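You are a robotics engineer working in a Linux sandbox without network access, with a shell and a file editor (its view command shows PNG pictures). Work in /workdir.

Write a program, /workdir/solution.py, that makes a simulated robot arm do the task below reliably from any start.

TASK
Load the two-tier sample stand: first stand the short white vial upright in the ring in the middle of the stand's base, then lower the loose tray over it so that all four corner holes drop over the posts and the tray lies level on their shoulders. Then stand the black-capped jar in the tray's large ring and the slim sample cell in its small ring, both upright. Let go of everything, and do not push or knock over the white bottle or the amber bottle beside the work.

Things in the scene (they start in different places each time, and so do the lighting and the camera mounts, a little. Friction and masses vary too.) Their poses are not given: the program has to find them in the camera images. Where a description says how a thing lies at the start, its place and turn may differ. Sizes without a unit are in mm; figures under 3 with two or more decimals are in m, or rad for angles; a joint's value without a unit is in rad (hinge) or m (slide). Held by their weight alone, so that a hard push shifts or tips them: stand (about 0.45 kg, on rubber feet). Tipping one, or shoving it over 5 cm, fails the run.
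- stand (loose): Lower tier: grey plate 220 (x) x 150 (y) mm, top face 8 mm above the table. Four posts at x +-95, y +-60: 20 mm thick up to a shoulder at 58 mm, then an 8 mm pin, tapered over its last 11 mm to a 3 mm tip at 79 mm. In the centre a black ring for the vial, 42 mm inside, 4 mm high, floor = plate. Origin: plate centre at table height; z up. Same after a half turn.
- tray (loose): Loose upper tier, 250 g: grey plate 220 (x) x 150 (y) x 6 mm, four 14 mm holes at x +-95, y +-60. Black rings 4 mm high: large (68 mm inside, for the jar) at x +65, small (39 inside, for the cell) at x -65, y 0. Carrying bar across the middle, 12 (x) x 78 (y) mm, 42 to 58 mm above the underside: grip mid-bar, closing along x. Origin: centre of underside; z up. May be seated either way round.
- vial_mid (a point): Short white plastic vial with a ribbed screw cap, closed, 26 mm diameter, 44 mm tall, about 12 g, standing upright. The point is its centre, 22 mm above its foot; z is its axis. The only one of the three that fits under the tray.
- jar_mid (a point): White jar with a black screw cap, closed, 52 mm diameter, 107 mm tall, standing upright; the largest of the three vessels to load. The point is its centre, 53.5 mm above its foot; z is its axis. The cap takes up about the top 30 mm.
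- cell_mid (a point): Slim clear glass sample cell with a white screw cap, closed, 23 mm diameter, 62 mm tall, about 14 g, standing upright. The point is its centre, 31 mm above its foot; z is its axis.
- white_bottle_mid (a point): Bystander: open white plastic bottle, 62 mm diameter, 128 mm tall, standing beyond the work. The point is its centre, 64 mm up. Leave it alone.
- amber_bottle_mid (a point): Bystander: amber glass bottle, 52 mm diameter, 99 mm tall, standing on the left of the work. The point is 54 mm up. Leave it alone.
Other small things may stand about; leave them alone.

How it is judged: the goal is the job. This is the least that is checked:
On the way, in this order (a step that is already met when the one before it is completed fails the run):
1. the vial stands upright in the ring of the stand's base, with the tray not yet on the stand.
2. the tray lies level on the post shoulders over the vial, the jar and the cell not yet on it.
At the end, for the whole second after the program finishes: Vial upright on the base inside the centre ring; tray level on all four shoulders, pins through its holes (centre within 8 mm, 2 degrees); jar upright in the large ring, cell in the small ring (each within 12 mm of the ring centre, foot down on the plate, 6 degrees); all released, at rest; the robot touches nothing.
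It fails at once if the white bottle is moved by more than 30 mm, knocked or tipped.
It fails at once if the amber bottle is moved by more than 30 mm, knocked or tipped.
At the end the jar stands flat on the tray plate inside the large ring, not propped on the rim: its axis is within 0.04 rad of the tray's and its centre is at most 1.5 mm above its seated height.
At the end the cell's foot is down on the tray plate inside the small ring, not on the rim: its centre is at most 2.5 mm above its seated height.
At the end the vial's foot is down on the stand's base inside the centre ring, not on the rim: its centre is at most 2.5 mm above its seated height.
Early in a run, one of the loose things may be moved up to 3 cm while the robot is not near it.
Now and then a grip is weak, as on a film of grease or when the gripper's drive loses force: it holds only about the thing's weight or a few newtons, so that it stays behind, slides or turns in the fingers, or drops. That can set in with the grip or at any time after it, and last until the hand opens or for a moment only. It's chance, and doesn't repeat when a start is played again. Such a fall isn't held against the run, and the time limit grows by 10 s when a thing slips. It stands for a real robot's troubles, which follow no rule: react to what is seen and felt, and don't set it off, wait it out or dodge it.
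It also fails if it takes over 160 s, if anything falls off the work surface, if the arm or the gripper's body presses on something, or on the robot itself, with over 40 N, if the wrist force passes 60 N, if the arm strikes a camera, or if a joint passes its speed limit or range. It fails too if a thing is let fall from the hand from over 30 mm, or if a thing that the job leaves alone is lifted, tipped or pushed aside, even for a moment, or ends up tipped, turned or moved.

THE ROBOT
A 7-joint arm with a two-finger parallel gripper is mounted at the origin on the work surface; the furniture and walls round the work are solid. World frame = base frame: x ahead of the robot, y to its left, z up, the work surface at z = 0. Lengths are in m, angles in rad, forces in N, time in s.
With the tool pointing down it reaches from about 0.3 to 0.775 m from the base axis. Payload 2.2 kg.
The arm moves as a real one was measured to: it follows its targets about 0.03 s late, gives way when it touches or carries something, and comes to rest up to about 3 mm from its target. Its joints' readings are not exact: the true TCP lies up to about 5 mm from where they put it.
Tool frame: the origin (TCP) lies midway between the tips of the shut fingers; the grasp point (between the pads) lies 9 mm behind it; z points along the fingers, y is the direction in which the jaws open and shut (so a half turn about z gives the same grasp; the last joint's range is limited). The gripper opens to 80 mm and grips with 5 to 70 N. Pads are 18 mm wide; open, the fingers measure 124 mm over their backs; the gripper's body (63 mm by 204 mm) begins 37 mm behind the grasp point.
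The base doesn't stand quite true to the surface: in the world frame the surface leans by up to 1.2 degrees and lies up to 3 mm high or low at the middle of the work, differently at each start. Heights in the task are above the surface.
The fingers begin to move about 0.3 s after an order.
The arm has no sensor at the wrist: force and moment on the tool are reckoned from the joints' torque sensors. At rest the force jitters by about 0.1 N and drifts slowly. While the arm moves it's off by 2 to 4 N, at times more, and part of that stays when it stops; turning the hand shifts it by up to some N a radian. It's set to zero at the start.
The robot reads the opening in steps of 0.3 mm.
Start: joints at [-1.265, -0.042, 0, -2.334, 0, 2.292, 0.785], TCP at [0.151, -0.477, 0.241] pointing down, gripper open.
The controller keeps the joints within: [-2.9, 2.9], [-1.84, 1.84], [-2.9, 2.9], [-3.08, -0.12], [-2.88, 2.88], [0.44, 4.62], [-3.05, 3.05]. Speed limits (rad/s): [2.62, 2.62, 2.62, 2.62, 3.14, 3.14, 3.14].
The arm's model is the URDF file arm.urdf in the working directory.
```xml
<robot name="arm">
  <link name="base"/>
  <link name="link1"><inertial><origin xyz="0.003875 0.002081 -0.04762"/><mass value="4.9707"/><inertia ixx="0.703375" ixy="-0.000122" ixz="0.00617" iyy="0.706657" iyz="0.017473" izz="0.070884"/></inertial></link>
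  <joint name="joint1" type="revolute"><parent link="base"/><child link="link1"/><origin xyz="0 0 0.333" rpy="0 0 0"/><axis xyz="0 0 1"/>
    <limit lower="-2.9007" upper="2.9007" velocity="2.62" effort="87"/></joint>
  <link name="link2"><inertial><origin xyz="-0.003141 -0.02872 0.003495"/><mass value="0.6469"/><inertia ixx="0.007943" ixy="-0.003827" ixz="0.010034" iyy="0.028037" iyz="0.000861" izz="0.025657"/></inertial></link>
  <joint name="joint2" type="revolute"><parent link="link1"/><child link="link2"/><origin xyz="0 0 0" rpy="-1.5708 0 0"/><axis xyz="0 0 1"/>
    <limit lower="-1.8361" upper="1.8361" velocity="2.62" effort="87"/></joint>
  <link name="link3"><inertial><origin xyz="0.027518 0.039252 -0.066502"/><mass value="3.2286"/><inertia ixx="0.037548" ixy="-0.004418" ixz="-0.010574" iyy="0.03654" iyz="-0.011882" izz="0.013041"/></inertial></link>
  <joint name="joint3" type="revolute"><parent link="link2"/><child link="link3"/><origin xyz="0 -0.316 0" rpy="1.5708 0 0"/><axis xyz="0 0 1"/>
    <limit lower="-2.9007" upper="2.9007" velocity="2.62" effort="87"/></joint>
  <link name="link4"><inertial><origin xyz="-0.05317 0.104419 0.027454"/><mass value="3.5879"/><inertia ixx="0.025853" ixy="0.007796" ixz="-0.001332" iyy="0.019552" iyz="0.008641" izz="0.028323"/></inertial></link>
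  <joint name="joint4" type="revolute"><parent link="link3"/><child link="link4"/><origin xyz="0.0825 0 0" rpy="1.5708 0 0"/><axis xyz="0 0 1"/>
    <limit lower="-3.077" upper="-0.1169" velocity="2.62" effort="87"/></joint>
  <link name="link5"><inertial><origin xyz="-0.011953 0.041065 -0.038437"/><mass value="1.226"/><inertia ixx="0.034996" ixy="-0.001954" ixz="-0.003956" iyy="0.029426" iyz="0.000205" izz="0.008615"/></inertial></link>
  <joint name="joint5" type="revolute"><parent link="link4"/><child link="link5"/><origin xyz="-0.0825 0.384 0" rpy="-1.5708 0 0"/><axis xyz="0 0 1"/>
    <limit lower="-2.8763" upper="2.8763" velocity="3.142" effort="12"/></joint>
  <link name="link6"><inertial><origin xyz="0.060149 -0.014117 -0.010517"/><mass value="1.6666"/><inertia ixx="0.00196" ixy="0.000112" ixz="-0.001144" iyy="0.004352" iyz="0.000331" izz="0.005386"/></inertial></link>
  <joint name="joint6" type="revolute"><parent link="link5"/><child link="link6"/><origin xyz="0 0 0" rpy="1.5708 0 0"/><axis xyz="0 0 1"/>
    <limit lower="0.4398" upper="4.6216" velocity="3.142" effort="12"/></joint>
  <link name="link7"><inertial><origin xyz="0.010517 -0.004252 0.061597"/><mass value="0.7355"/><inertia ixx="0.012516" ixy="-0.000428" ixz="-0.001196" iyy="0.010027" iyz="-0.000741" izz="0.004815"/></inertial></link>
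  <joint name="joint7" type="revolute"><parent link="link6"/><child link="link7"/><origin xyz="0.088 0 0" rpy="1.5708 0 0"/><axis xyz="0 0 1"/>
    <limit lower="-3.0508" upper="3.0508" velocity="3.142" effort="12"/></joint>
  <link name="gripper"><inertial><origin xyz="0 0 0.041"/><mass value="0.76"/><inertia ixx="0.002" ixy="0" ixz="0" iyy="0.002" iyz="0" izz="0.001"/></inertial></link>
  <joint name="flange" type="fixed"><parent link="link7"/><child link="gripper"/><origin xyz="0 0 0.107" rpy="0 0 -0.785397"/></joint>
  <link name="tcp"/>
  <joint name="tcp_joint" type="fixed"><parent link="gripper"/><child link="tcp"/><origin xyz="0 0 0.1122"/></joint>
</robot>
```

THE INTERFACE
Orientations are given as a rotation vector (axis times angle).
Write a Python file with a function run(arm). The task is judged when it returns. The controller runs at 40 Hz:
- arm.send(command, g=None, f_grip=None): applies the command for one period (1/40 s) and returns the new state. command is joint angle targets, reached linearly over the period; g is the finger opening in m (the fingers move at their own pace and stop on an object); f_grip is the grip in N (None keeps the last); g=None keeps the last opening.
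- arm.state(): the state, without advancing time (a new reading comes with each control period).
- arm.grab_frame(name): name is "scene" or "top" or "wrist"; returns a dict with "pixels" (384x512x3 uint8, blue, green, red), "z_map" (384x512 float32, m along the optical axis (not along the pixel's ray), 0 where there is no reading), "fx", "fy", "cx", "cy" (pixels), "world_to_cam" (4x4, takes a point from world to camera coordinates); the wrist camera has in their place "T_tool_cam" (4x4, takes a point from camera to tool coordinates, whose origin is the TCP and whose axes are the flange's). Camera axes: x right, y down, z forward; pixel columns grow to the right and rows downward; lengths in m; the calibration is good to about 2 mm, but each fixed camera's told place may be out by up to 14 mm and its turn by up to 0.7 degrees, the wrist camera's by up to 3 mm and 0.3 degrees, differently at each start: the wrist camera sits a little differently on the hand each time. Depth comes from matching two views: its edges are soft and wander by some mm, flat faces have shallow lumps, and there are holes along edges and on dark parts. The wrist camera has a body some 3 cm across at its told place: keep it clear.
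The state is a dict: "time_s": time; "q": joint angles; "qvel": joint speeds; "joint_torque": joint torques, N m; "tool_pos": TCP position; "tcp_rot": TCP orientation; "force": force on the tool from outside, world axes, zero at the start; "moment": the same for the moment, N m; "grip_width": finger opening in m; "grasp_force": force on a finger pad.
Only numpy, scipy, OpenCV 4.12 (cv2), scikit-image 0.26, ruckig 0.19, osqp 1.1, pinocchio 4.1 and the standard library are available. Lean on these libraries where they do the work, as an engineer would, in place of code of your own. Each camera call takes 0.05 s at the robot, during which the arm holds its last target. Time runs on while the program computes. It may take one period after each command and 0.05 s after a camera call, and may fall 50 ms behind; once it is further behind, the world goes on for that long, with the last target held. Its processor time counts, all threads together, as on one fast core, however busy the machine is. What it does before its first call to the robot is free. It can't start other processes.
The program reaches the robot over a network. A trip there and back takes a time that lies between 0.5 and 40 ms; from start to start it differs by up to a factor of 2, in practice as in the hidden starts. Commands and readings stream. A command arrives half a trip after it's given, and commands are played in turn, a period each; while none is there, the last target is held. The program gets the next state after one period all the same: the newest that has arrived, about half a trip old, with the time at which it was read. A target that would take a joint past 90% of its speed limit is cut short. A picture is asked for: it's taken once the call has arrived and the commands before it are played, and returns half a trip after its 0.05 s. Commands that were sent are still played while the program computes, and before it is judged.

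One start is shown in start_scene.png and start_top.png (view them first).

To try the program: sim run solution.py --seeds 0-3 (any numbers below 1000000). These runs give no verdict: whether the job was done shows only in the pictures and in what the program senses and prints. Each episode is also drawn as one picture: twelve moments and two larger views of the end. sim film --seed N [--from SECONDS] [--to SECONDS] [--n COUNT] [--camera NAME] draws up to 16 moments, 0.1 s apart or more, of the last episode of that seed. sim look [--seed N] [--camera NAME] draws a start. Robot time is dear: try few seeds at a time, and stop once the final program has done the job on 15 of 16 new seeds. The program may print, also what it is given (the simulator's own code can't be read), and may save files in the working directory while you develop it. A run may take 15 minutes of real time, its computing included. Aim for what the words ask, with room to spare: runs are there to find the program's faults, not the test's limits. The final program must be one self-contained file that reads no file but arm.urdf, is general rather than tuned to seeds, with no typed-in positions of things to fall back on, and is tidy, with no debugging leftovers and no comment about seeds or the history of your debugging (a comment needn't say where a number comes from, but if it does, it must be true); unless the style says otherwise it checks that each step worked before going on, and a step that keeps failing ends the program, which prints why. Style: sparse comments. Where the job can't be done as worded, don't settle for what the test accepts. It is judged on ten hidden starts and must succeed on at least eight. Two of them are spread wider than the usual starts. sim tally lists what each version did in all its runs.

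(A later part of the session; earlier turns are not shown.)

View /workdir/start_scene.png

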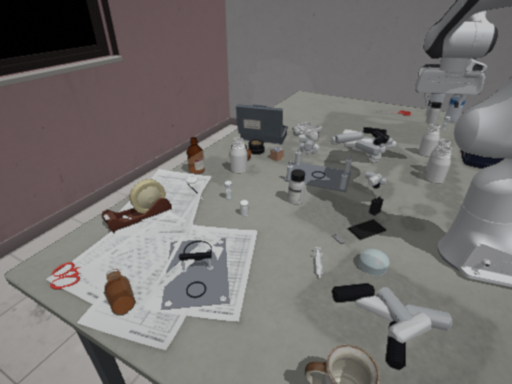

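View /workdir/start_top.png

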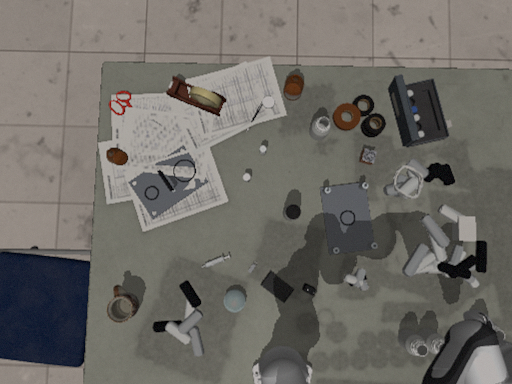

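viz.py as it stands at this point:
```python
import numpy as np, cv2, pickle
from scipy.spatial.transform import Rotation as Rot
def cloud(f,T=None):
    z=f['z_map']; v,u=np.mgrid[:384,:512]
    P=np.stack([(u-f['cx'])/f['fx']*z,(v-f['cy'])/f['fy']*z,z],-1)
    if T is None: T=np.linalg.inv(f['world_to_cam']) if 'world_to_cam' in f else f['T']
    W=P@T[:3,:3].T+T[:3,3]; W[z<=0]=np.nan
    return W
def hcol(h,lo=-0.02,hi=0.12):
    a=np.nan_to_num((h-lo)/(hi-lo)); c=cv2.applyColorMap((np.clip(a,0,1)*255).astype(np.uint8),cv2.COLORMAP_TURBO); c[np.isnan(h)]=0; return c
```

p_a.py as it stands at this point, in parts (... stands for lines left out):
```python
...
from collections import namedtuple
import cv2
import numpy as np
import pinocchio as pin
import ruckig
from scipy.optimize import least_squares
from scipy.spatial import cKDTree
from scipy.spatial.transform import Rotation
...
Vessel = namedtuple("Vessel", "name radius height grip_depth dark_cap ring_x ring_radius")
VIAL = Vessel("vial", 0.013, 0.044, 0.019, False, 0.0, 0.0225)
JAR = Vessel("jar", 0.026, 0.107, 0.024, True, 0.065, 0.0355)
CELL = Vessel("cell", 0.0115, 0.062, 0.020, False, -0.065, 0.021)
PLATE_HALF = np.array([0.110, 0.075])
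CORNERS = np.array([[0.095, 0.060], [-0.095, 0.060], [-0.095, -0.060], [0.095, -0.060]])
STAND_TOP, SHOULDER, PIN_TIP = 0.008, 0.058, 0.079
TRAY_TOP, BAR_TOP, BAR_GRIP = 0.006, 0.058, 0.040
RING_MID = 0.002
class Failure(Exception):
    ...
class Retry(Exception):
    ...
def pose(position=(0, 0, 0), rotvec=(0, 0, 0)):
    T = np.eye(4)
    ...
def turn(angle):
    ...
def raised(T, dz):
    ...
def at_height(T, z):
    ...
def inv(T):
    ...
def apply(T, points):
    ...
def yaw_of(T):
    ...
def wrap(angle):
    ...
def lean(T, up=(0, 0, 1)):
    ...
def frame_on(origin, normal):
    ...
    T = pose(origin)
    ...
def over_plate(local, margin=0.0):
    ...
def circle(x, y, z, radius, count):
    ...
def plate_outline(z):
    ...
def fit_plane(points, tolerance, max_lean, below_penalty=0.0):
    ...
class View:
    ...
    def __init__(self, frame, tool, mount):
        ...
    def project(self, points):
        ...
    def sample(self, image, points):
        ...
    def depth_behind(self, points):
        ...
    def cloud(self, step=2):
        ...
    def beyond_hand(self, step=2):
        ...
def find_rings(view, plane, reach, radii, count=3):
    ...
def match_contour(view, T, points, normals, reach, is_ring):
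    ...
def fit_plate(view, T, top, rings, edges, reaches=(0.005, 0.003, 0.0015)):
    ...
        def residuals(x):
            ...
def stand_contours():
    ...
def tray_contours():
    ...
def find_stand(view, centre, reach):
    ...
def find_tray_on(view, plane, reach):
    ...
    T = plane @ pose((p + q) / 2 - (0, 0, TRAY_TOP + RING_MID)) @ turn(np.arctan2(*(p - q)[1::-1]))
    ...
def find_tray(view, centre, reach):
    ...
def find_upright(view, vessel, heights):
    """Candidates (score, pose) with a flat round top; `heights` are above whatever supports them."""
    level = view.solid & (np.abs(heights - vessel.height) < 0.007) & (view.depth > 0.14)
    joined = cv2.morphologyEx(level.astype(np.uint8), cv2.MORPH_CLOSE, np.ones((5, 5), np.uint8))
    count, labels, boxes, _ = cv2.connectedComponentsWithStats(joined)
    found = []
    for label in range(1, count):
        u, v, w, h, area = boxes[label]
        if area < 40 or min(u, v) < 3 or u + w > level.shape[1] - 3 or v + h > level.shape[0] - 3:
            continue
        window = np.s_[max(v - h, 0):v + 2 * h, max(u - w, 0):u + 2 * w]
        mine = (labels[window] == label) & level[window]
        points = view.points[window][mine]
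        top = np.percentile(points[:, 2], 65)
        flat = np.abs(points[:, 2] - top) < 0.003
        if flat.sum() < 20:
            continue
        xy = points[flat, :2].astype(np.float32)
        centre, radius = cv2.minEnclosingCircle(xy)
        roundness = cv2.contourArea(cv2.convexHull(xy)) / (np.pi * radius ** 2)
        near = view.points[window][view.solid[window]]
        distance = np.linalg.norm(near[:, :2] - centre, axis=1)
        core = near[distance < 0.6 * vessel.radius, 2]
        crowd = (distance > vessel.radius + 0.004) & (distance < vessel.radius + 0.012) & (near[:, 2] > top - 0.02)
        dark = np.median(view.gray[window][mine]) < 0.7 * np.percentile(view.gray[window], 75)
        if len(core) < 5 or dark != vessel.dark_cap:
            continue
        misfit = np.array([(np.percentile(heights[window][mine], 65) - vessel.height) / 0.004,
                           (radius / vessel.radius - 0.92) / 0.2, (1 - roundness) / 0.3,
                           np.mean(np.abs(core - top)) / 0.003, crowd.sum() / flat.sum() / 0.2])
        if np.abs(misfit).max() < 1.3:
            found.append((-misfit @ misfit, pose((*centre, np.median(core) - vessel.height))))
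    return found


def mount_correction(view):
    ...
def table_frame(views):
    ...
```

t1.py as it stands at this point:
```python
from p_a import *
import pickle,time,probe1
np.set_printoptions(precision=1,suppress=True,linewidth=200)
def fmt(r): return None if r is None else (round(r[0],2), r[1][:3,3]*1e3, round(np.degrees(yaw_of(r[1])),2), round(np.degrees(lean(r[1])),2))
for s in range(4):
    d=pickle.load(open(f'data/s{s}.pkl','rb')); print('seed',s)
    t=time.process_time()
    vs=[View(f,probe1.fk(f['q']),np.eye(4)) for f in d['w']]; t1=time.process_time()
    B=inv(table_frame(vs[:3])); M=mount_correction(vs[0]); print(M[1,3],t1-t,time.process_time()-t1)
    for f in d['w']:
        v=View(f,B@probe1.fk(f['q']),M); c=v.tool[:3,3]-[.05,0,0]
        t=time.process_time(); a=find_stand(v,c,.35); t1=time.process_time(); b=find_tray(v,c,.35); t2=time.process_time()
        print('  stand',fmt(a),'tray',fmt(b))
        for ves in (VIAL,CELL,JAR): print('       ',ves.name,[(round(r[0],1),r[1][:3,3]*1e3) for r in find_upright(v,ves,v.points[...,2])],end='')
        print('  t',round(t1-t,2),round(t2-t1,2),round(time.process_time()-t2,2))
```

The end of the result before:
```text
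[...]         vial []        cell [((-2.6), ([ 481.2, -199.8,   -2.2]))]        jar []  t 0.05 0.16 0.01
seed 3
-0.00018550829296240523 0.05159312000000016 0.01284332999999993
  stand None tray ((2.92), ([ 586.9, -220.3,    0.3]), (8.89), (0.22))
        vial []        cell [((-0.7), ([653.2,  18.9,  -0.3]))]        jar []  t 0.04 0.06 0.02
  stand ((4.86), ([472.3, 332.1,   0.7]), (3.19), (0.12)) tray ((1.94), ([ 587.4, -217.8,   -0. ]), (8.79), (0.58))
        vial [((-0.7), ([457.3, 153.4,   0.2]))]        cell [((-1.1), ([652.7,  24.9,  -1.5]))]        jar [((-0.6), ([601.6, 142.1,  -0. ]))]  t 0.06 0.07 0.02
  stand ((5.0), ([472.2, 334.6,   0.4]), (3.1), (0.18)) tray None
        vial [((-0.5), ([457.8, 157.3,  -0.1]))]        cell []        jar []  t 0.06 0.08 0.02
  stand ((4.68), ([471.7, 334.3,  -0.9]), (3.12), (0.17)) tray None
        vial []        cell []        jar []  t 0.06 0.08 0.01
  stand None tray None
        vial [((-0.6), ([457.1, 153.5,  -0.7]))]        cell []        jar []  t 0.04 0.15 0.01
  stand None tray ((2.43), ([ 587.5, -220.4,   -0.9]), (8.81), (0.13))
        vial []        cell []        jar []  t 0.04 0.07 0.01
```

```bash
cd /workdir; cat > t2.py <<'E'
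import re
src=open('p_a.py').read().replace("        if np.abs(misfit).max() < 1.3:","        if np.abs(misfit).max() < 3: print('   ',vessel.name,np.round(np.array(centre)*1e3),misfit,area)\n        if np.abs(misfit).max() < 1.3:").replace("        if len(core) < 5 or","        if dark != vessel.dark_cap and vessel is CELL: print('    dark',np.round(np.array(centre)*1e3))\n        if len(core) < 5 or")
exec(src)
import pickle,time,probe1
np.set_printoptions(precision=2,suppress=True,linewidth=200)
for s in range(4):
    d=pickle.load(open(f'data/s{s}.pkl','rb')); print('seed',s)
    vs=[View(f,probe1.fk(f['q']),np.eye(4)) for f in d['w']]
    B=inv(table_frame(vs[:3])); M=mount_correction(vs[0])
    for i,f in enumerate(d['w']):
        v=View(f,B@probe1.fk(f['q']),M); print(' view',i)
        for ves in (VIAL,CELL,): find_upright(v,ves,v.points[...,2])
E
python3 t2.py
```

```text
seed 0
 view 0
    cell [ 664. -171.] [ 0.02 -1.73  0.3   1.62  0.  ] 130
    cell [ 631. -285.] [-0.5  -1.3   0.97  1.87  0.  ] 152
    dark [ 485. -426.]
    cell [ 449. -232.] [-0.22 -1.02  1.17  1.12  0.  ] 138
    cell [417. 119.] [ 0.12 -0.3   0.77  1.48  0.  ] 187
 view 1
    vial [545. 193.] [0.12 0.02 1.06 0.24 0.  ] 251
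    cell [ 675. -157.] [-0.53 -1.14  1.1   2.05  0.  ] 213
    cell [419. 119.] [-0.26 -0.36  0.97  1.75  0.  ] 141
 view 2
    vial [544. 194.] [-0.08  0.21  0.99  0.23  0.  ] 304
    dark [596. 532.]
    dark [482. 463.]
    dark [465. 429.]
    cell [419. 122.] [-0.5  -0.14  0.76  0.65  0.  ] 175
    dark [219. 493.]
 view 3
    vial [546. 193.] [0.03 0.08 0.67 0.19 0.  ] 940
    dark [473. 440.]
 view 4
    vial [545. 191.] [0.23 0.05 0.35 0.22 0.  ] 955
    cell [419. 119.] [-0.17  0.05  0.78  0.17  0.  ] 480
 view 5
    cell [ 641. -273.] [-0.61 -0.65  0.77  1.56  0.  ] 565
    cell [ 494. -106.] [-0.56 -0.43  1.05  2.29  0.  ] 355
seed 1
 view 0
    vial [436.  87.] [0.23 0.23 0.99 0.43 0.  ] 238
    dark [ 615. -130.]
    dark [ 483. -429.]
    dark [ 392. -407.]
    dark [ 357. -378.]
 view 1
    vial [429.  69.] [0.03 0.42 1.13 0.27 0.  ] 227
    dark [ 639. -127.]
    cell [621. 147.] [-0.12 -0.45  0.84  0.24  0.  ] 225
    dark [ 611. -131.]
    dark [ 586. -133.]
 view 2
    vial [428.  71.] [ 0.13 -0.31  0.49  0.23  0.16] 255
    cell [650. 360.] [-0.3  -1.22  0.79  1.41  0.  ] 188
    dark [612. 540.]
    cell [620. 149.] [-0.02 -0.22  0.89  0.24  0.  ] 261
    cell [618. 473.] [-0.49 -1.26  1.05  2.31  0.  ] 144
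    cell [468. 309.] [-0.39 -1.83  1.14  1.36  0.  ] 91
    cell [435. 424.] [-0.4  -1.71  1.05  1.63  0.  ] 99
    dark [205. 486.]
 view 3
    cell [468. 309.] [-0.54 -0.93  0.67  1.3   0.  ] 351
    cell [435. 422.] [-0.37 -0.6   0.88  2.88  0.  ] 358
 view 4
    vial [427.  69.] [0.25 0.17 0.73 0.18 0.  ] 611
 view 5
    dark [ 616. -128.]
seed 2
 view 0
    vial [568. 101.] [ 0.02 -0.08  0.79  0.24  0.  ] 297
    cell [ 665. -244.] [-0.36 -1.08  0.82  1.63  0.  ] 187
    dark [ 486. -428.]
    cell [ 481. -201.] [-0.35 -1.19  1.28  1.35  0.  ] 103
    dark [ 391. -403.]
 view 1
    vial [569. 100.] [ 0.23 -0.5   0.66  0.23  0.  ] 242
    cell [646.  82.] [-0.08 -0.32  0.79  0.25  0.  ] 238
    dark [431. 178.]
 view 2
    vial [568. 100.] [ 0.47 -0.12  0.67  0.27  0.  ] 357
    dark [616. 516.]
    dark [551. 454.]
    dark [528. 444.]
    dark [502. 431.]
    dark [207. 487.]
 view 3
    dark [553. 455.]
    dark [516. 442.]
    dark [434. 187.]
 view 4
    vial [568. 100.] [ 0.28 -0.21  0.35  0.19  0.  ] 826
    dark [437. 176.]
 view 5
    cell [ 481. -200.] [-0.6  -0.68  0.63  1.17  0.  ] 343
seed 3
 view 0
    cell [653.  19.] [-0.09 -0.24  0.77  0.23  0.  ] 282
    dark [ 593. -356.]
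    dark [ 589. -221.]
    dark [ 579. -320.]
    dark [ 489. -427.]
    dark [ 382. -390.]
 view 1
    vial [457. 153.] [ 0.   -0.31  0.73  0.22  0.  ] 205
    cell [653.  25.] [-0.36 -0.56  0.74  0.24  0.  ] 234
    cell [570. 277.] [-0.53 -0.92  1.11  1.43  0.  ] 152
 view 2
    vial [458. 157.] [-0.08 -0.14  0.69  0.21  0.08] 242
    dark [611. 535.]
    dark [604. 155.]
    dark [572. 283.]
    dark [560. 400.]
    cell [374. 390.] [-0.34 -1.96  1.03  1.18  0.  ] 93
    dark [210. 488.]
 view 3
    dark [570. 281.]
    dark [563. 399.]
 view 4
    vial [457. 153.] [-0.19  0.03  0.75  0.18  0.  ] 600
    cell [385. 271.] [-1.11 -2.11  2.31  2.29  0.  ] 43
 view 5
    dark [ 587. -221.]
```

```bash
cd /workdir; python3 - <<'E'
s=open('p_a.py').read()
s=s.replace("(radius / vessel.radius - 0.92) / 0.2, (1 - roundness) / 0.3,\n                           np.mean(np.abs(core - top)) / 0.003,","(radius / vessel.radius - 0.92) / 0.25, (1 - roundness) / 0.4,\n                           np.median(np.abs(core - top)) / 0.003,")
open('p_a.py','w').write(s)
E
cat > p_b.py <<'E'


def measure_held(view, vessel, held):
    return held


# ---------------------------------------------------------------- obstacles

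def box(x, y, z, spacing=0.006):
    """Points on the faces of a box, given its ranges."""
    axes = [np.linspace(lo, hi, 2 + int((hi - lo) / spacing)) for lo, hi in (x, y, z)]
    grid = np.stack(np.meshgrid(*axes, indexing="ij"), axis=-1)
    shell = np.ones(grid.shape[:3], bool)
    shell[1:-1, 1:-1, 1:-1] = False
    return grid[shell]


def hand_shape(opening):
    parts = [box((-0.032, 0.032), (-0.102, 0.102), (-0.052, -0.046)),
             box((-0.032, 0.032), (-0.102, 0.102), (-0.112, -0.060), 0.012),
             box((0.032, 0.098), (-0.018, 0.018), (-0.110, -0.074), 0.009),
             box((-0.05, 0.05), (-0.05, 0.05), (-0.26, -0.125), 0.02)]
    for side in (1, -1):
        parts.append(box((-0.009, 0.009), (opening / 2, opening / 2 + 0.014), (-0.018, 0)) * (1, side, 1))
        parts.append(box((-0.011, 0.011), (opening / 2, opening / 2 + 0.024), (-0.046, -0.018)) * (1, side, 1))
    return np.vstack(parts)


def vessel_shape(vessel):
    return np.vstack([circle(0, 0, z, vessel.radius, 16)[0] for z in np.linspace(0, vessel.height, 6)])


def tray_shape():
    return box((-0.110, 0.110), (-0.075, 0.075), (0, TRAY_TOP), 0.012)


def near_vessel(points, vessel, T, margin=0.007):
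    local = apply(inv(T), points)
    return ((np.hypot(local[:, 0], local[:, 1]) < vessel.radius + margin)
            & (np.abs(local[:, 2] - vessel.height / 2) < vessel.height / 2 + margin))


def near_bar(points, tray):
    local = apply(inv(tray), points)
    return np.all(np.abs(local - (0, 0, 0.035)) < (0.020, 0.050, 0.035), axis=1)


def near_posts(points, stand):
    local = np.abs(apply(inv(stand), points))
    return (np.linalg.norm(local[..., :2] - CORNERS[0], axis=-1) < 0.017) & (local[..., 2] < PIN_TIP + 0.008)


class Scene:
    """What is known to be on the table."""

    CELL, ORIGIN, SHAPE = 0.003, np.array([-0.1, -0.85]), (370, 570)
    MARGINS = (0.004, 0.008, 0.013, 0.020)

    def __init__(self):
        self.points = np.empty((0, 3))
        self.bare = np.zeros(self.SHAPE, bool)
        self.clutter = None
        self.stand = None
        self.tray = None
        self.vessels = {}

    def cells(self, points):
        index = ((points[..., :2] - self.ORIGIN) / self.CELL).astype(int)
        return np.clip(index[..., 0], 0, self.SHAPE[0] - 1), np.clip(index[..., 1], 0, self.SHAPE[1] - 1)

    def absorb(self, view):
        """Drop the points that the view sees through and add its own."""
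        new = view.beyond_hand()
        self.bare[self.cells(new[np.abs(new[:, 2]) < 0.013])] = True
        old = self.points[~(view.depth_behind(self.points) > 0.008)]
        points = np.vstack([new[new[:, 2] > 0.013], old])
        voxels = np.floor(points / self.CELL).astype(np.int64) @ (1 << 24, 1 << 12, 1)
        self.points = points[np.unique(voxels, return_index=True)[1]]

    def support(self, points):
        """The height of the table or plate at each point's place."""
        height = np.zeros(points.shape[:-1])
        for T, top in ((self.stand, STAND_TOP), (self.tray, TRAY_TOP)):
            if T is not None:
                local = apply(inv(T), points)
                rise = (top - local[..., 2]) / T[2, 2]
                on_plate = over_plate(local + rise[..., None] * T[2, :3], 0.003)
                height = np.where(on_plate, np.maximum(height, points[..., 2] + rise), height)
        return height

    def on_fixtures(self, points):
        """Which points belong to the stand or the tray."""
        mask = np.zeros(len(points), bool)
        if self.stand is not None:
            local = apply(inv(self.stand), points)
            mask |= near_posts(points, self.stand) | (over_plate(local, 0.008) & (local[:, 2] < STAND_TOP + 0.008))
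        if self.tray is not None:
            local = apply(inv(self.tray), points)
            mask |= near_bar(points, self.tray) | (over_plate(local, 0.008) & (np.abs(local[:, 2]) < TRAY_TOP + 0.008))
        return mask

    def terrain(self, ignore=None):
        """Height maps of the obstacles and of the plates, less the points that `ignore` marks."""
        parts = [self.points[~self.on_fixtures(self.points)]]
        plates = [np.empty((0, 3))]
        face = box((-0.110, 0.110), (-0.075, 0.075), (0, 0), 0.002)
        if self.stand is not None:
            posts = [circle(*c, z, r, 16)[0] for c in CORNERS for z, r in ((SHOULDER, 0.010), (PIN_TIP, 0.004))]
            parts.append(apply(self.stand, np.vstack(posts)))
            plates.append(apply(self.stand, face + (0, 0, STAND_TOP)))
        if self.tray is not None:
            parts.append(apply(self.tray, box((-0.006, 0.006), (-0.039, 0.039), (BAR_TOP, BAR_TOP), 0.002)))
            plates.append(apply(self.tray, face + (0, 0, TRAY_TOP)))
        maps = []
        for points in (np.vstack(parts), np.vstack(plates)):
            if ignore:
                points = points[~ignore(points)]
            heights = np.zeros(self.SHAPE, np.float32)
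            np.maximum.at(heights, self.cells(points), points[:, 2].astype(np.float32))
            maps.append(heights)
        return maps

    def grown(self, heights, margin):
        size = 2 * round(margin / self.CELL) + 1
        return cv2.dilate(heights, cv2.getStructuringElement(cv2.MORPH_ELLIPSE, (size, size)))

    def room(self, poses, shape, ignore=None):
        """For each tool pose, how many of the margins the shape keeps from everything."""
        obstacles, plates = self.terrain(ignore)
        points = np.array([apply(T, shape) for T in poses])
        cells, z = self.cells(points), points[..., 2]
        room = np.zeros(len(poses), int)
        for margin in self.MARGINS:
            heights = self.grown(obstacles, margin)[cells]
            room += np.all((heights == 0) | (z > heights + margin), axis=1)
        return room * np.all(z > plates[cells] + 0.001, axis=1)

    def passing_height(self, poses, shape):
        """The TCP height at which the shape clears everything along a path."""
        heights = self.grown(np.maximum(*self.terrain()), 0.03)
        points = np.array([apply(at_height(T, 0), shape) for T in poses])
        return np.max(heights[self.cells(points)] - points[..., 2]) + 0.018

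    def free_spots(self, near):
        """Bare places in easy reach, the roomy and close ones first."""
        seen = cv2.morphologyEx(self.bare.astype(np.uint8), cv2.MORPH_CLOSE, np.ones((5, 5), np.uint8))
        free = seen & (np.maximum(*self.terrain()) == 0)
        gap = cv2.distanceTransform(free, cv2.DIST_L2, 3) * self.CELL
        xy = np.dstack(np.indices(self.SHAPE)) * self.CELL + self.ORIGIN
        score = (np.minimum(gap, 0.09) - 0.1 * np.linalg.norm(xy - near[:2], axis=-1)
                 - np.maximum(np.abs(np.linalg.norm(xy, axis=-1) - 0.52) - 0.08, 0))
        score[gap < 0.04] = -1
        spots = []
        while len(spots) < 4 and score.max() > -1:
            i, j = np.unravel_index(score.argmax(), self.SHAPE)
            spots.append(pose((*xy[i, j], 0)))
            cv2.circle(score, (int(j), int(i)), 20, -1, -1)
        return spots


# ---------------------------------------------------------------- arm

PERIOD = 0.025
JOINT_LOW = np.array([-2.9, -1.84, -2.9, -3.08, -2.88, 0.44, -3.05]) + 0.06
JOINT_HIGH = np.array([2.9, 1.84, 2.9, -0.25, 2.88, 4.62, 3.05]) - 0.06
DOWN = pose(rotvec=(np.pi, 0, 0))
GRIP_FORCE = 40.0


def ramp(speed, acceleration):
    """A jerk-limited run from 0 to 1, one value a period."""
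    request, trajectory = ruckig.InputParameter(1), ruckig.Trajectory(1)
    request.target_position = [1.0]
    request.max_velocity, request.max_acceleration = [speed], [acceleration]
    request.max_jerk = [acceleration / 0.2]
    ruckig.Ruckig(1).calculate(request, trajectory)
    times = np.linspace(0, trajectory.duration, 2 + int(trajectory.duration / PERIOD))[1:]
    return [trajectory.at_time(t)[0][0] for t in times]


class Robot:
    def __init__(self, arm):
        self.arm = arm
        self.model = pin.buildModelFromUrdf("arm.urdf")
        self.data = self.model.createData()
        self.tcp = self.model.getFrameId("tcp")
        self.base = np.eye(4)
        self.mount = np.eye(4)
        self.state = arm.state()
        self.q = np.array(self.state["q"])
        self.opening = 0.08
        self.held_width = None
        self.lost_at = None

    def fk(self, q):
        pin.framesForwardKinematics(self.model, self.data, q)
        return self.base @ self.data.oMf[self.tcp].homogeneous

    def target(self):
        return self.fk(self.q)

    def measured(self):
        return self.fk(np.array(self.state["q"]))

    def ik(self, T, q, posture_gain=0.0):
        goal = inv(self.base) @ T
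        for i in range(60):
            J = pin.computeFrameJacobian(self.model, self.data, q, self.tcp, pin.LOCAL_WORLD_ALIGNED)
            now = self.data.oMf[self.tcp]
            error = np.r_[goal[:3, 3] - now.translation, pin.log3(goal[:3, :3] @ now.rotation.T)]
            if np.abs(error).max() < 2e-5:
                return q if np.all((q > JOINT_LOW) & (q < JOINT_HIGH)) else None
            drift = -posture_gain * (i < 15) * q * (0, 0, 1, 0, 0.3, 0, 0)
            step = drift + J.T @ np.linalg.solve(J @ J.T + 1e-4 * np.eye(6), error - J @ drift)
            q = q + step * min(1, 0.3 / np.abs(step).max())
        return None

    def solve(self, T):
        """Elbow-up joints for a tool pose, with some travel left in the last joint, or None."""
        bearing = np.arctan2(T[1, 3], T[0, 3])
        spin = wrap(bearing - yaw_of(T) + np.pi / 4)
        q = self.ik(T, np.array([bearing, 0.3, 0, -2.0, 0, 2.3, spin]), 0.5)
        return q if q is not None and abs(q[6]) < 2.85 else None

    def send(self, q):
        self.q = q
        self.state = self.arm.send(q, g=self.opening, f_grip=GRIP_FORCE)
        if self.held_width and self.lost_at is None and self.state["grip_width"] < 0.6 * self.held_width:
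            self.lost_at = self.measured()

    def wait(self, seconds):
        for _ in range(round(seconds / PERIOD)):
            self.send(self.q)

    def settle(self):
        still = 0
        for _ in range(30):
            self.send(self.q)
            still = still + 1 if np.abs(self.state["qvel"]).max() < 0.008 else 0
            if still == 4:
                break

    def swing(self, goal):
        """A straight move in joint space."""
        start = self.q
        distance = np.linalg.norm(self.fk(goal)[:3, 3] - self.fk(start)[:3, 3])
        size = max(np.abs((goal - start) * (1, 1, 1, 1, 0.8, 0.8, 0.6)).max(), 2 * distance)
        if size > 1e-4:
            speed, acceleration = (0.9, 2.2) if self.held_width else (1.2, 3.5)
            for s in ramp(speed / size, acceleration / size):
                self.send(start + s * (goal - start))

    def path(self, goal, speed, acceleration):
        start, q = self.target(), self.q
        shift, twist = goal[:3, 3] - start[:3, 3], pin.log3(goal[:3, :3] @ start[:3, :3].T)
        size = max(np.linalg.norm(shift), 0.2 * np.linalg.norm(twist), 1e-4)
        for s in ramp(speed / size, acceleration / size):
            T = pose(rotvec=s * twist) @ start
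            T[:3, 3] = start[:3, 3] + s * shift
            q = self.ik(T, q)
            if q is None:
                raise Failure("a straight move leaves the arm's reach")
            yield q

    def line(self, goal, speed=0.25, acceleration=1.0):
        for q in self.path(goal, speed, acceleration):
            self.send(q)

    def align(self, goal):
        """Move to a pose and take out the error with which the arm comes to rest."""
        self.line(goal)
        self.settle()
        now = self.measured()
        trimmed = goal @ inv(now) @ goal
        if np.linalg.norm(now[:2, 3] - goal[:2, 3]) > 0.0006 or np.abs(now - goal)[:3, :3].max() > 0.003:
            self.line(trimmed)
            self.settle()

    def lower(self, z, speed, limit):
        """Go straight down to height z; stop and return True if the load rises by `limit`."""
        goal = raised(self.target(), z - self.measured()[2, 3])
        forces = [self.state["force"][2]]
        for q in self.path(goal, speed, 0.6):
            self.send(q)
            forces.append(self.state["force"][2])
            if np.mean(forces[-2:]) - np.median(forces[-40:]) > limit:
                self.line(at_height(self.target(), self.measured()[2, 3] - 0.0003), 0.05, 2.0)
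                return True
            if self.lost_at is not None:
                break
        return False

    def open(self, width):
        self.held_width = self.lost_at = None
        self.opening = width
        for _ in range(60):
            self.send(self.q)
            if abs(self.state["grip_width"] - width) < 0.002:
                break

    def close(self):
        """Shut the fingers and return the width at which they stop."""
        self.opening = 0.0
        self.wait(0.4)
        widths = []
        while len(widths) < 6 or (np.ptp(widths[-6:]) > 0.0005 and len(widths) < 80):
            self.send(self.q)
            widths.append(self.state["grip_width"])
        return widths[-1]

    def snap(self):
        self.settle()
        frame = self.arm.grab_frame("wrist")
        self.state = self.arm.state()
        return frame, np.array(self.state["q"])

    def view(self, shot=None):
        frame, q = shot or self.snap()
        return View(frame, self.fk(q), self.mount)


# ---------------------------------------------------------------- job

LOOK_HEIGHT = 0.19
ATTEMPTS = 6


def grip_on(vessel, yaw, tilt):
    """The tool's pose in the vessel's frame."""
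    pads = pose((0, 0, vessel.height - vessel.grip_depth + 0.009), (0, tilt, 0))
    return turn(yaw) @ pads @ DOWN @ pose((0, 0, 0.009))


def jaw_gap(vessel):
    return min(2 * vessel.radius + 0.024, 0.08)


class Job:
    def __init__(self, arm):
        self.robot = Robot(arm)
        self.scene = Scene()
        self.cargo = np.empty((0, 3))

    def run(self):
        self.survey_first()
        self.load(VIAL)
        self.seat_tray()
        self.load(JAR)
        self.load(CELL)

    def note(self, text):
        print(f"{self.robot.state['time_s']:6.1f} s  {text}")

    # moving

    def travel(self, goal):
        """Go to `goal`, or as near above it as the things on the way allow."""
        robot = self.robot
        shape = np.vstack([hand_shape(0.08)[::3], self.cargo])
        start, end = robot.target(), robot.solve(goal)
        if end is None:
            raise Failure("a pose is out of reach")
        height = self.scene.passing_height([robot.fk(q) for q in np.linspace(robot.q, end, 30)], shape)
        if height > start[2, 3]:
            robot.line(at_height(start, height))
        if height > goal[2, 3]:
            end = robot.ik(at_height(goal, height), end)
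            if end is None:
                raise Failure("no way over the things on the table")
        robot.swing(end)

    def choose(self, poses, shape, ignore=None, costs=0.0, above=0.12):
        """The index of a reachable tool pose with much room and little travel, or None."""
        robot = self.robot
        room = self.scene.room(poses, shape, ignore)
        spins = np.array([wrap(np.arctan2(T[1, 3], T[0, 3]) - yaw_of(T) + np.pi / 4) for T in poses])
        scores = np.array([0, 0, 3, 4.5, 5.5])[room] - costs - 0.3 * np.abs(spins - robot.q[6])
        for i in np.argsort(-scores)[:80]:
            q = robot.solve(raised(poses[i], above)) if room[i] else None
            if q is not None and robot.ik(poses[i], q) is not None:
                return i
        return None

    def look(self):
        view = self.robot.view()
        self.scene.absorb(view)
        return view

    # finding

    def survey_poses(self):
        for bearing in (-0.5, -0.1, 0.3, 0.7):
            yield turn(bearing) @ pose((0.60, 0, 0.43), (0, -0.16, 0)) @ DOWN

    def survey_first(self):
        robot, scene = self.robot, self.scene
        shots = []
        for T in self.survey_poses():
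            robot.swing(robot.solve(T))
            shots.append(robot.snap())
        views = [robot.view(shot) for shot in shots]
        robot.mount = mount_correction(views[0])
        robot.base = inv(table_frame(views))
        views = [robot.view(shot) for shot in shots]
        for view in views:
            scene.absorb(view)
        scene.stand = self.best([find_stand(v, v.camera[:3, 3] * 0.85, 0.33) for v in views], "stand")
        scene.tray = self.best([find_tray_on(v, at_height(pose(v.camera[:3, 3] * 0.85), TRAY_TOP), 0.33)
                                for v in views], "tray")
        for vessel in (VIAL, JAR, CELL):
            scene.vessels[vessel] = self.best([c for v in views for c in self.candidates(v, vessel)], vessel.name)

    @staticmethod
    def best(found, name):
        found = [f for f in found if f]
        if not found:
            raise Failure(f"the {name} is nowhere to be seen")
        return max(found, key=lambda f: f[0])[1]

    def candidates(self, view, vessel):
        scene = self.scene
        heights = view.points[..., 2] - scene.support(view.points)
        return [(score, T) for score, T in find_upright(view, vessel, heights)
                if not near_posts(T[:3, 3], scene.stand)]

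    def track_stand(self, view):
        found = find_stand(view, self.scene.stand[:3, 3], 0.08)
        if found:
            self.scene.stand = found[1]
        return bool(found)

    def track_tray(self, view):
        tray = self.scene.tray
        found = find_tray_on(view, tray @ pose((0, 0, TRAY_TOP)), 0.15)
        if found:
            self.scene.tray = found[1]
        return bool(found)

    def sight(self, view, vessel):
        known = self.scene.vessels[vessel][:3, 3]
        found = [(s, T) for s, T in self.candidates(view, vessel) if np.linalg.norm(T[:2, 3] - known[:2]) < 0.06]
        if found:
            self.scene.vessels[vessel] = self.best(found, vessel.name)
        return bool(found)

    # vessels

    def seat_of(self, vessel):
        if vessel is VIAL:
            return self.scene.stand @ pose((0, 0, STAND_TOP))
        return self.scene.tray @ pose((vessel.ring_x, 0, TRAY_TOP))

    def plan_grasp(self, vessel):
        T = self.scene.vessels[vessel]
        options = [(yaw, tilt) for yaw in np.radians(np.arange(0, 360, 10)) for tilt in np.radians([0, -12, 12, -24, 24])]
        poses = [T @ grip_on(vessel, *o) for o in options]
        i = self.choose(poses, hand_shape(jaw_gap(vessel)), lambda p: near_vessel(p, vessel, T),
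                        8 * np.abs(np.array(options)[:, 1]))
        if i is None:
            raise Failure(f"no room to grasp the {vessel.name}")
        return poses[i]

    def load(self, vessel):
        robot, scene = self.robot, self.scene
        robot.opening = jaw_gap(vessel)
        self.travel(at_height(self.plan_grasp(vessel), LOOK_HEIGHT))
        view = self.look()
        print(vessel.name, self.sight(view, vessel), scene.vessels[vessel][:3, 3])
        T = scene.vessels[vessel]
        grasp = self.plan_grasp(vessel)
        self.travel(at_height(grasp, LOOK_HEIGHT))
        robot.line(at_height(grasp, T[2, 3] + vessel.height + 0.015))
        robot.align(at_height(grasp, T[2, 3] + vessel.height + 0.015))
        print('contact', robot.lower(grasp[2, 3], 0.08, 9))
        width = robot.close()
        self.note(f"width {width}")
        held = inv(robot.measured()) @ T
        held[1, 3] = 0
        robot.held_width = width
        scene.points = scene.points[~near_vessel(scene.points, vessel, T, 0.012)]
        self.cargo = apply(held, vessel_shape(vessel))
        robot.line(raised(robot.target(), 0.06))
        held = measure_held(robot.view(), vessel, held)
        seat = self.seat_of(vessel)
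        poses = [seat @ turn(a) @ inv(held) for a in np.radians(np.arange(0, 360, 15))]
        place = poses[self.choose(poses, hand_shape(jaw_gap(vessel)))]
        self.travel(raised(place, 0.08))
        robot.line(raised(place, 0.08))
        view = robot.view()
        print('track', self.track_stand(view) if vessel is VIAL else self.track_tray(view), (self.seat_of(vessel) - seat)[:3, 3])
        place = pose((self.seat_of(vessel) - seat)[:3, 3]) @ place
        robot.align(raised(place, 0.014))
        c = robot.lower(place[2, 3] - 0.005, 0.015, 4)
        self.note(f"contact {c} {(robot.measured() - place)[:3, 3]}")
        robot.open(jaw_gap(vessel))
        self.cargo = np.empty((0, 3))
        scene.vessels[vessel] = self.seat_of(vessel)
        robot.line(at_height(robot.target(), max(LOOK_HEIGHT, place[2, 3] + 0.11)))
        view = self.look()
        print('track', self.track_stand(view) if vessel is VIAL else self.track_tray(view), self.sight(view, vessel),
              (inv(self.seat_of(vessel)) @ scene.vessels[vessel])[:3, 3])

    def seat_tray(self):
        robot, scene = self.robot, self.scene
        grips = [turn(a) @ pose((0, 0, BAR_GRIP)) @ DOWN for a in (np.pi / 2, -np.pi / 2)]
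        poses = [scene.stand @ pose((0, 0, SHOULDER)) @ g for g in grips]
        over = poses[self.choose(poses, hand_shape(0.04))]
        robot.opening = 0.04
        self.travel(at_height(over, LOOK_HEIGHT))
        print('stand', self.track_stand(self.look()))
        poses = [scene.tray @ g for g in grips]
        grasp = poses[self.choose(poses, hand_shape(0.04), lambda p: near_bar(p, scene.tray))]
        self.travel(at_height(grasp, LOOK_HEIGHT))
        print('tray', self.track_tray(self.look()))
        grasp = min((scene.tray @ g for g in grips), key=lambda T: np.abs(T - grasp).max())
        robot.align(raised(grasp, 0.033))
        print('contact', robot.lower(grasp[2, 3], 0.08, 9))
        width = robot.close()
        self.note(f"width {width}")
        robot.held_width = width
        held = inv(robot.measured()) @ scene.tray
        scene.points = scene.points[~near_bar(scene.points, scene.tray)]
        scene.tray = None
        self.cargo = apply(held, tray_shape())
        robot.line(raised(robot.target(), 0.04))
        robot.view()
        self.travel(raised(over, 0.045))
        robot.line(raised(over, 0.045))
        view = robot.view()
        found = find_tray_on(view, view.tool @ held @ pose((0, 0, TRAY_TOP)), 0.12)
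        new = inv(view.tool) @ found[1]
        print('inhand', found[0], (inv(held) @ new)[:3, 3], pin.log3((inv(held) @ new)[:3, :3]))
        place = min((scene.stand @ pose((0, 0, SHOULDER)) @ turn(a) @ inv(new) for a in (0, np.pi)), key=lambda T: np.abs(T - over).max())
        robot.align(raised(place, 0.028))
        c = robot.lower(place[2, 3] - 0.005, 0.02, 7)
        self.note(f"contact {c} {(robot.measured() - place)[:3, 3]}")
        scene.tray = robot.measured() @ new
        robot.open(0.04)
        self.cargo = np.empty((0, 3))
        robot.line(at_height(robot.target(), LOOK_HEIGHT + SHOULDER))
        print('tray', self.track_tray(self.look()))
        rel = inv(scene.stand) @ scene.tray
        print(rel[:3, 3], np.degrees(yaw_of(rel)), np.degrees(lean(rel)))


def run(arm):
    try:
        Job(arm).run()
    except Failure as why:
        print(f"Stopped: {why}.")
E
cat p_a.py p_b.py > solution.py
cat > dev.py <<'E'
import numpy as np, pickle, time, traceback
class Rec:
    def __init__(s,arm): s.a=arm; s.log=[]; s.frames=[]
    def state(s): return s.a.state()
    def send(s,q,g=None,f_grip=None):
        st=s.a.send(q,g=g,f_grip=f_grip); s.log.append((np.array(q),g,st)); return st
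    def grab_frame(s,n):
        f=s.a.grab_frame(n); st=s.a.state(); r=s.job.robot
        s.frames.append(dict(f,q=np.array(st['q']),t=st['time_s'],w=st['grip_width'],held=r.held_width)); return f
def run(arm):
    np.set_printoptions(precision=4,suppress=True)
    ns={}; exec(compile(open('/workdir/solution.py').read(),'solution.py','exec'),ns)
    r=Rec(arm); r.job=ns['Job'](r)
    try: r.job.run()
    except Exception: print(traceback.format_exc())
    n=f'/workdir/data/r_{int(time.time()*1000)%10**8}.pkl'; print(n)
    pickle.dump(dict(log=r.log,frames=r.frames,base=r.job.robot.base,mount=r.job.robot.mount),open(n,'wb'))
E
time sim run dev.py --seeds 0-1
```

```text
seed 0: ran (63.98 s, 1.56 s of it while the program computed)
  peaks (forces smoothed over 0.04 s; joint_speed as a share of its limit): {'wrist_N': 5.14, 'joint_speed': 0.64}
  printed:
    vial True [0.5471 0.189  0.0012]
    contact False
      11.6 s  width 0.023908
    track False [0. 0. 0.]
      18.3 s  contact True [-0.0004  0.0004  0.005 ]
    track True True [0.004  0.0043 0.0029]
    stand True
    tray True
    contact False
      26.9 s  width 0.011675999999999999
    inhand 2.6165447269167217 [-0.0001  0.0005  0.0003] [-0.0029  0.0023  0.0014]
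      35.0 s  contact True [-0.0003 -0.      0.0001]
    tray True
    [0.0012 0.0004 0.058 ] 179.83276061088716 0.07409550943066506
    jar True [0.6206 0.1613 0.0011]
    contact False
      41.9 s  width 0.043924
    track True [ 0.0006 -0.0001  0.0006]
      48.0 s  contact True [-0.0002  0.0001 -0.0018]
    track True True [ 0.003  -0.0031  0.0003]
    cell True [ 0.4185  0.1183 -0.0005]
    contact False
      55.0 s  width 0.021127999999999997
    track True [ 0.0014  0.0002 -0.0012]
      60.8 s  contact True [-0.0004  0.0002 -0.0007]
    track True True [ 0.0001  0.0005 -0.0006]
    /workdir/data/r_22718766.pkl
seed 1: ran (64.24 s, 1.59 s of it while the program computed)
  peaks (forces smoothed over 0.04 s; joint_speed as a share of its limit): {'wrist_N': 5.5, 'joint_speed': 0.64}
  printed:
    vial True [0.4292 0.0686 0.0014]
    contact False
      12.0 s  width 0.023908
    track False [0. 0. 0.]
      19.1 s  contact True [-0.0004 -0.0002  0.0019]
    track True True [-0.0037 -0.      0.0009]
    stand True
    tray True
    contact False
      27.4 s  width 0.011675999999999999
    inhand 2.6821271521704535 [-0.0005  0.0005  0.0002] [ 0.0009  0.0016 -0.0006]
      35.1 s  contact False [-0.0003 -0.0002  0.0002]
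    tray True
    [-0.0006 -0.0003  0.0581] -0.015806687908503387 0.24212144873999322
    jar True [0.4969 0.1409 0.0014]
    contact False
      41.8 s  width 0.043924
    track True [0.0001 0.0003 0.0005]
      48.2 s  contact True [-0.0004 -0.0002  0.0004]
    track True True [0.0002 0.0006 0.0003]
    cell True [0.6207 0.1466 0.0007]
    contact False
      54.9 s  width 0.021127999999999997
    track True [ 0.001   0.0009 -0.0008]
      61.0 s  contact True [-0.0003 -0.0002 -0.0008]
    track True True [ 0.0001  0.0004 -0.0004]
    /workdir/data/r_22705188.pkl
seed 0 drawn, picture: /workdir/pics/film_7_0.png
seed 1 drawn, picture: /workdir/pics/film_7_1.png
2 run

real	2m13.040s
user	0m0.033s
sys	0m0.012s
```

View /workdir/pics/film_7_0.png

```bash
cd /workdir; cat > sheet.py <<'E'
import sys
from viz import *
d=pickle.load(open(sys.argv[1],'rb')); idx=[int(a) for a in sys.argv[2].split(',')] if len(sys.argv)>2 else range(len(d['frames']))
ims=[]
for i in idx:
    f=d['frames'][i]; im=cv2.convertScaleAbs(f['pixels'],alpha=1.4); cv2.putText(im,f"{i} t={f['t']:.1f}",(5,20),0,.7,(0,255,255),2); ims.append(im)
n=4 if len(ims)<=16 else 5
while len(ims)%n: ims.append(ims[0]*0)
im=np.vstack([np.hstack(ims[i:i+n]) for i in range(0,len(ims),n)])
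cv2.imwrite('m1.png',cv2.resize(im,None,fx=2000/im.shape[1],fy=2000/im.shape[1],interpolation=cv2.INTER_AREA))
E
python3 sheet.py data/r_22718766.pkl
```

View /workdir/m1.png

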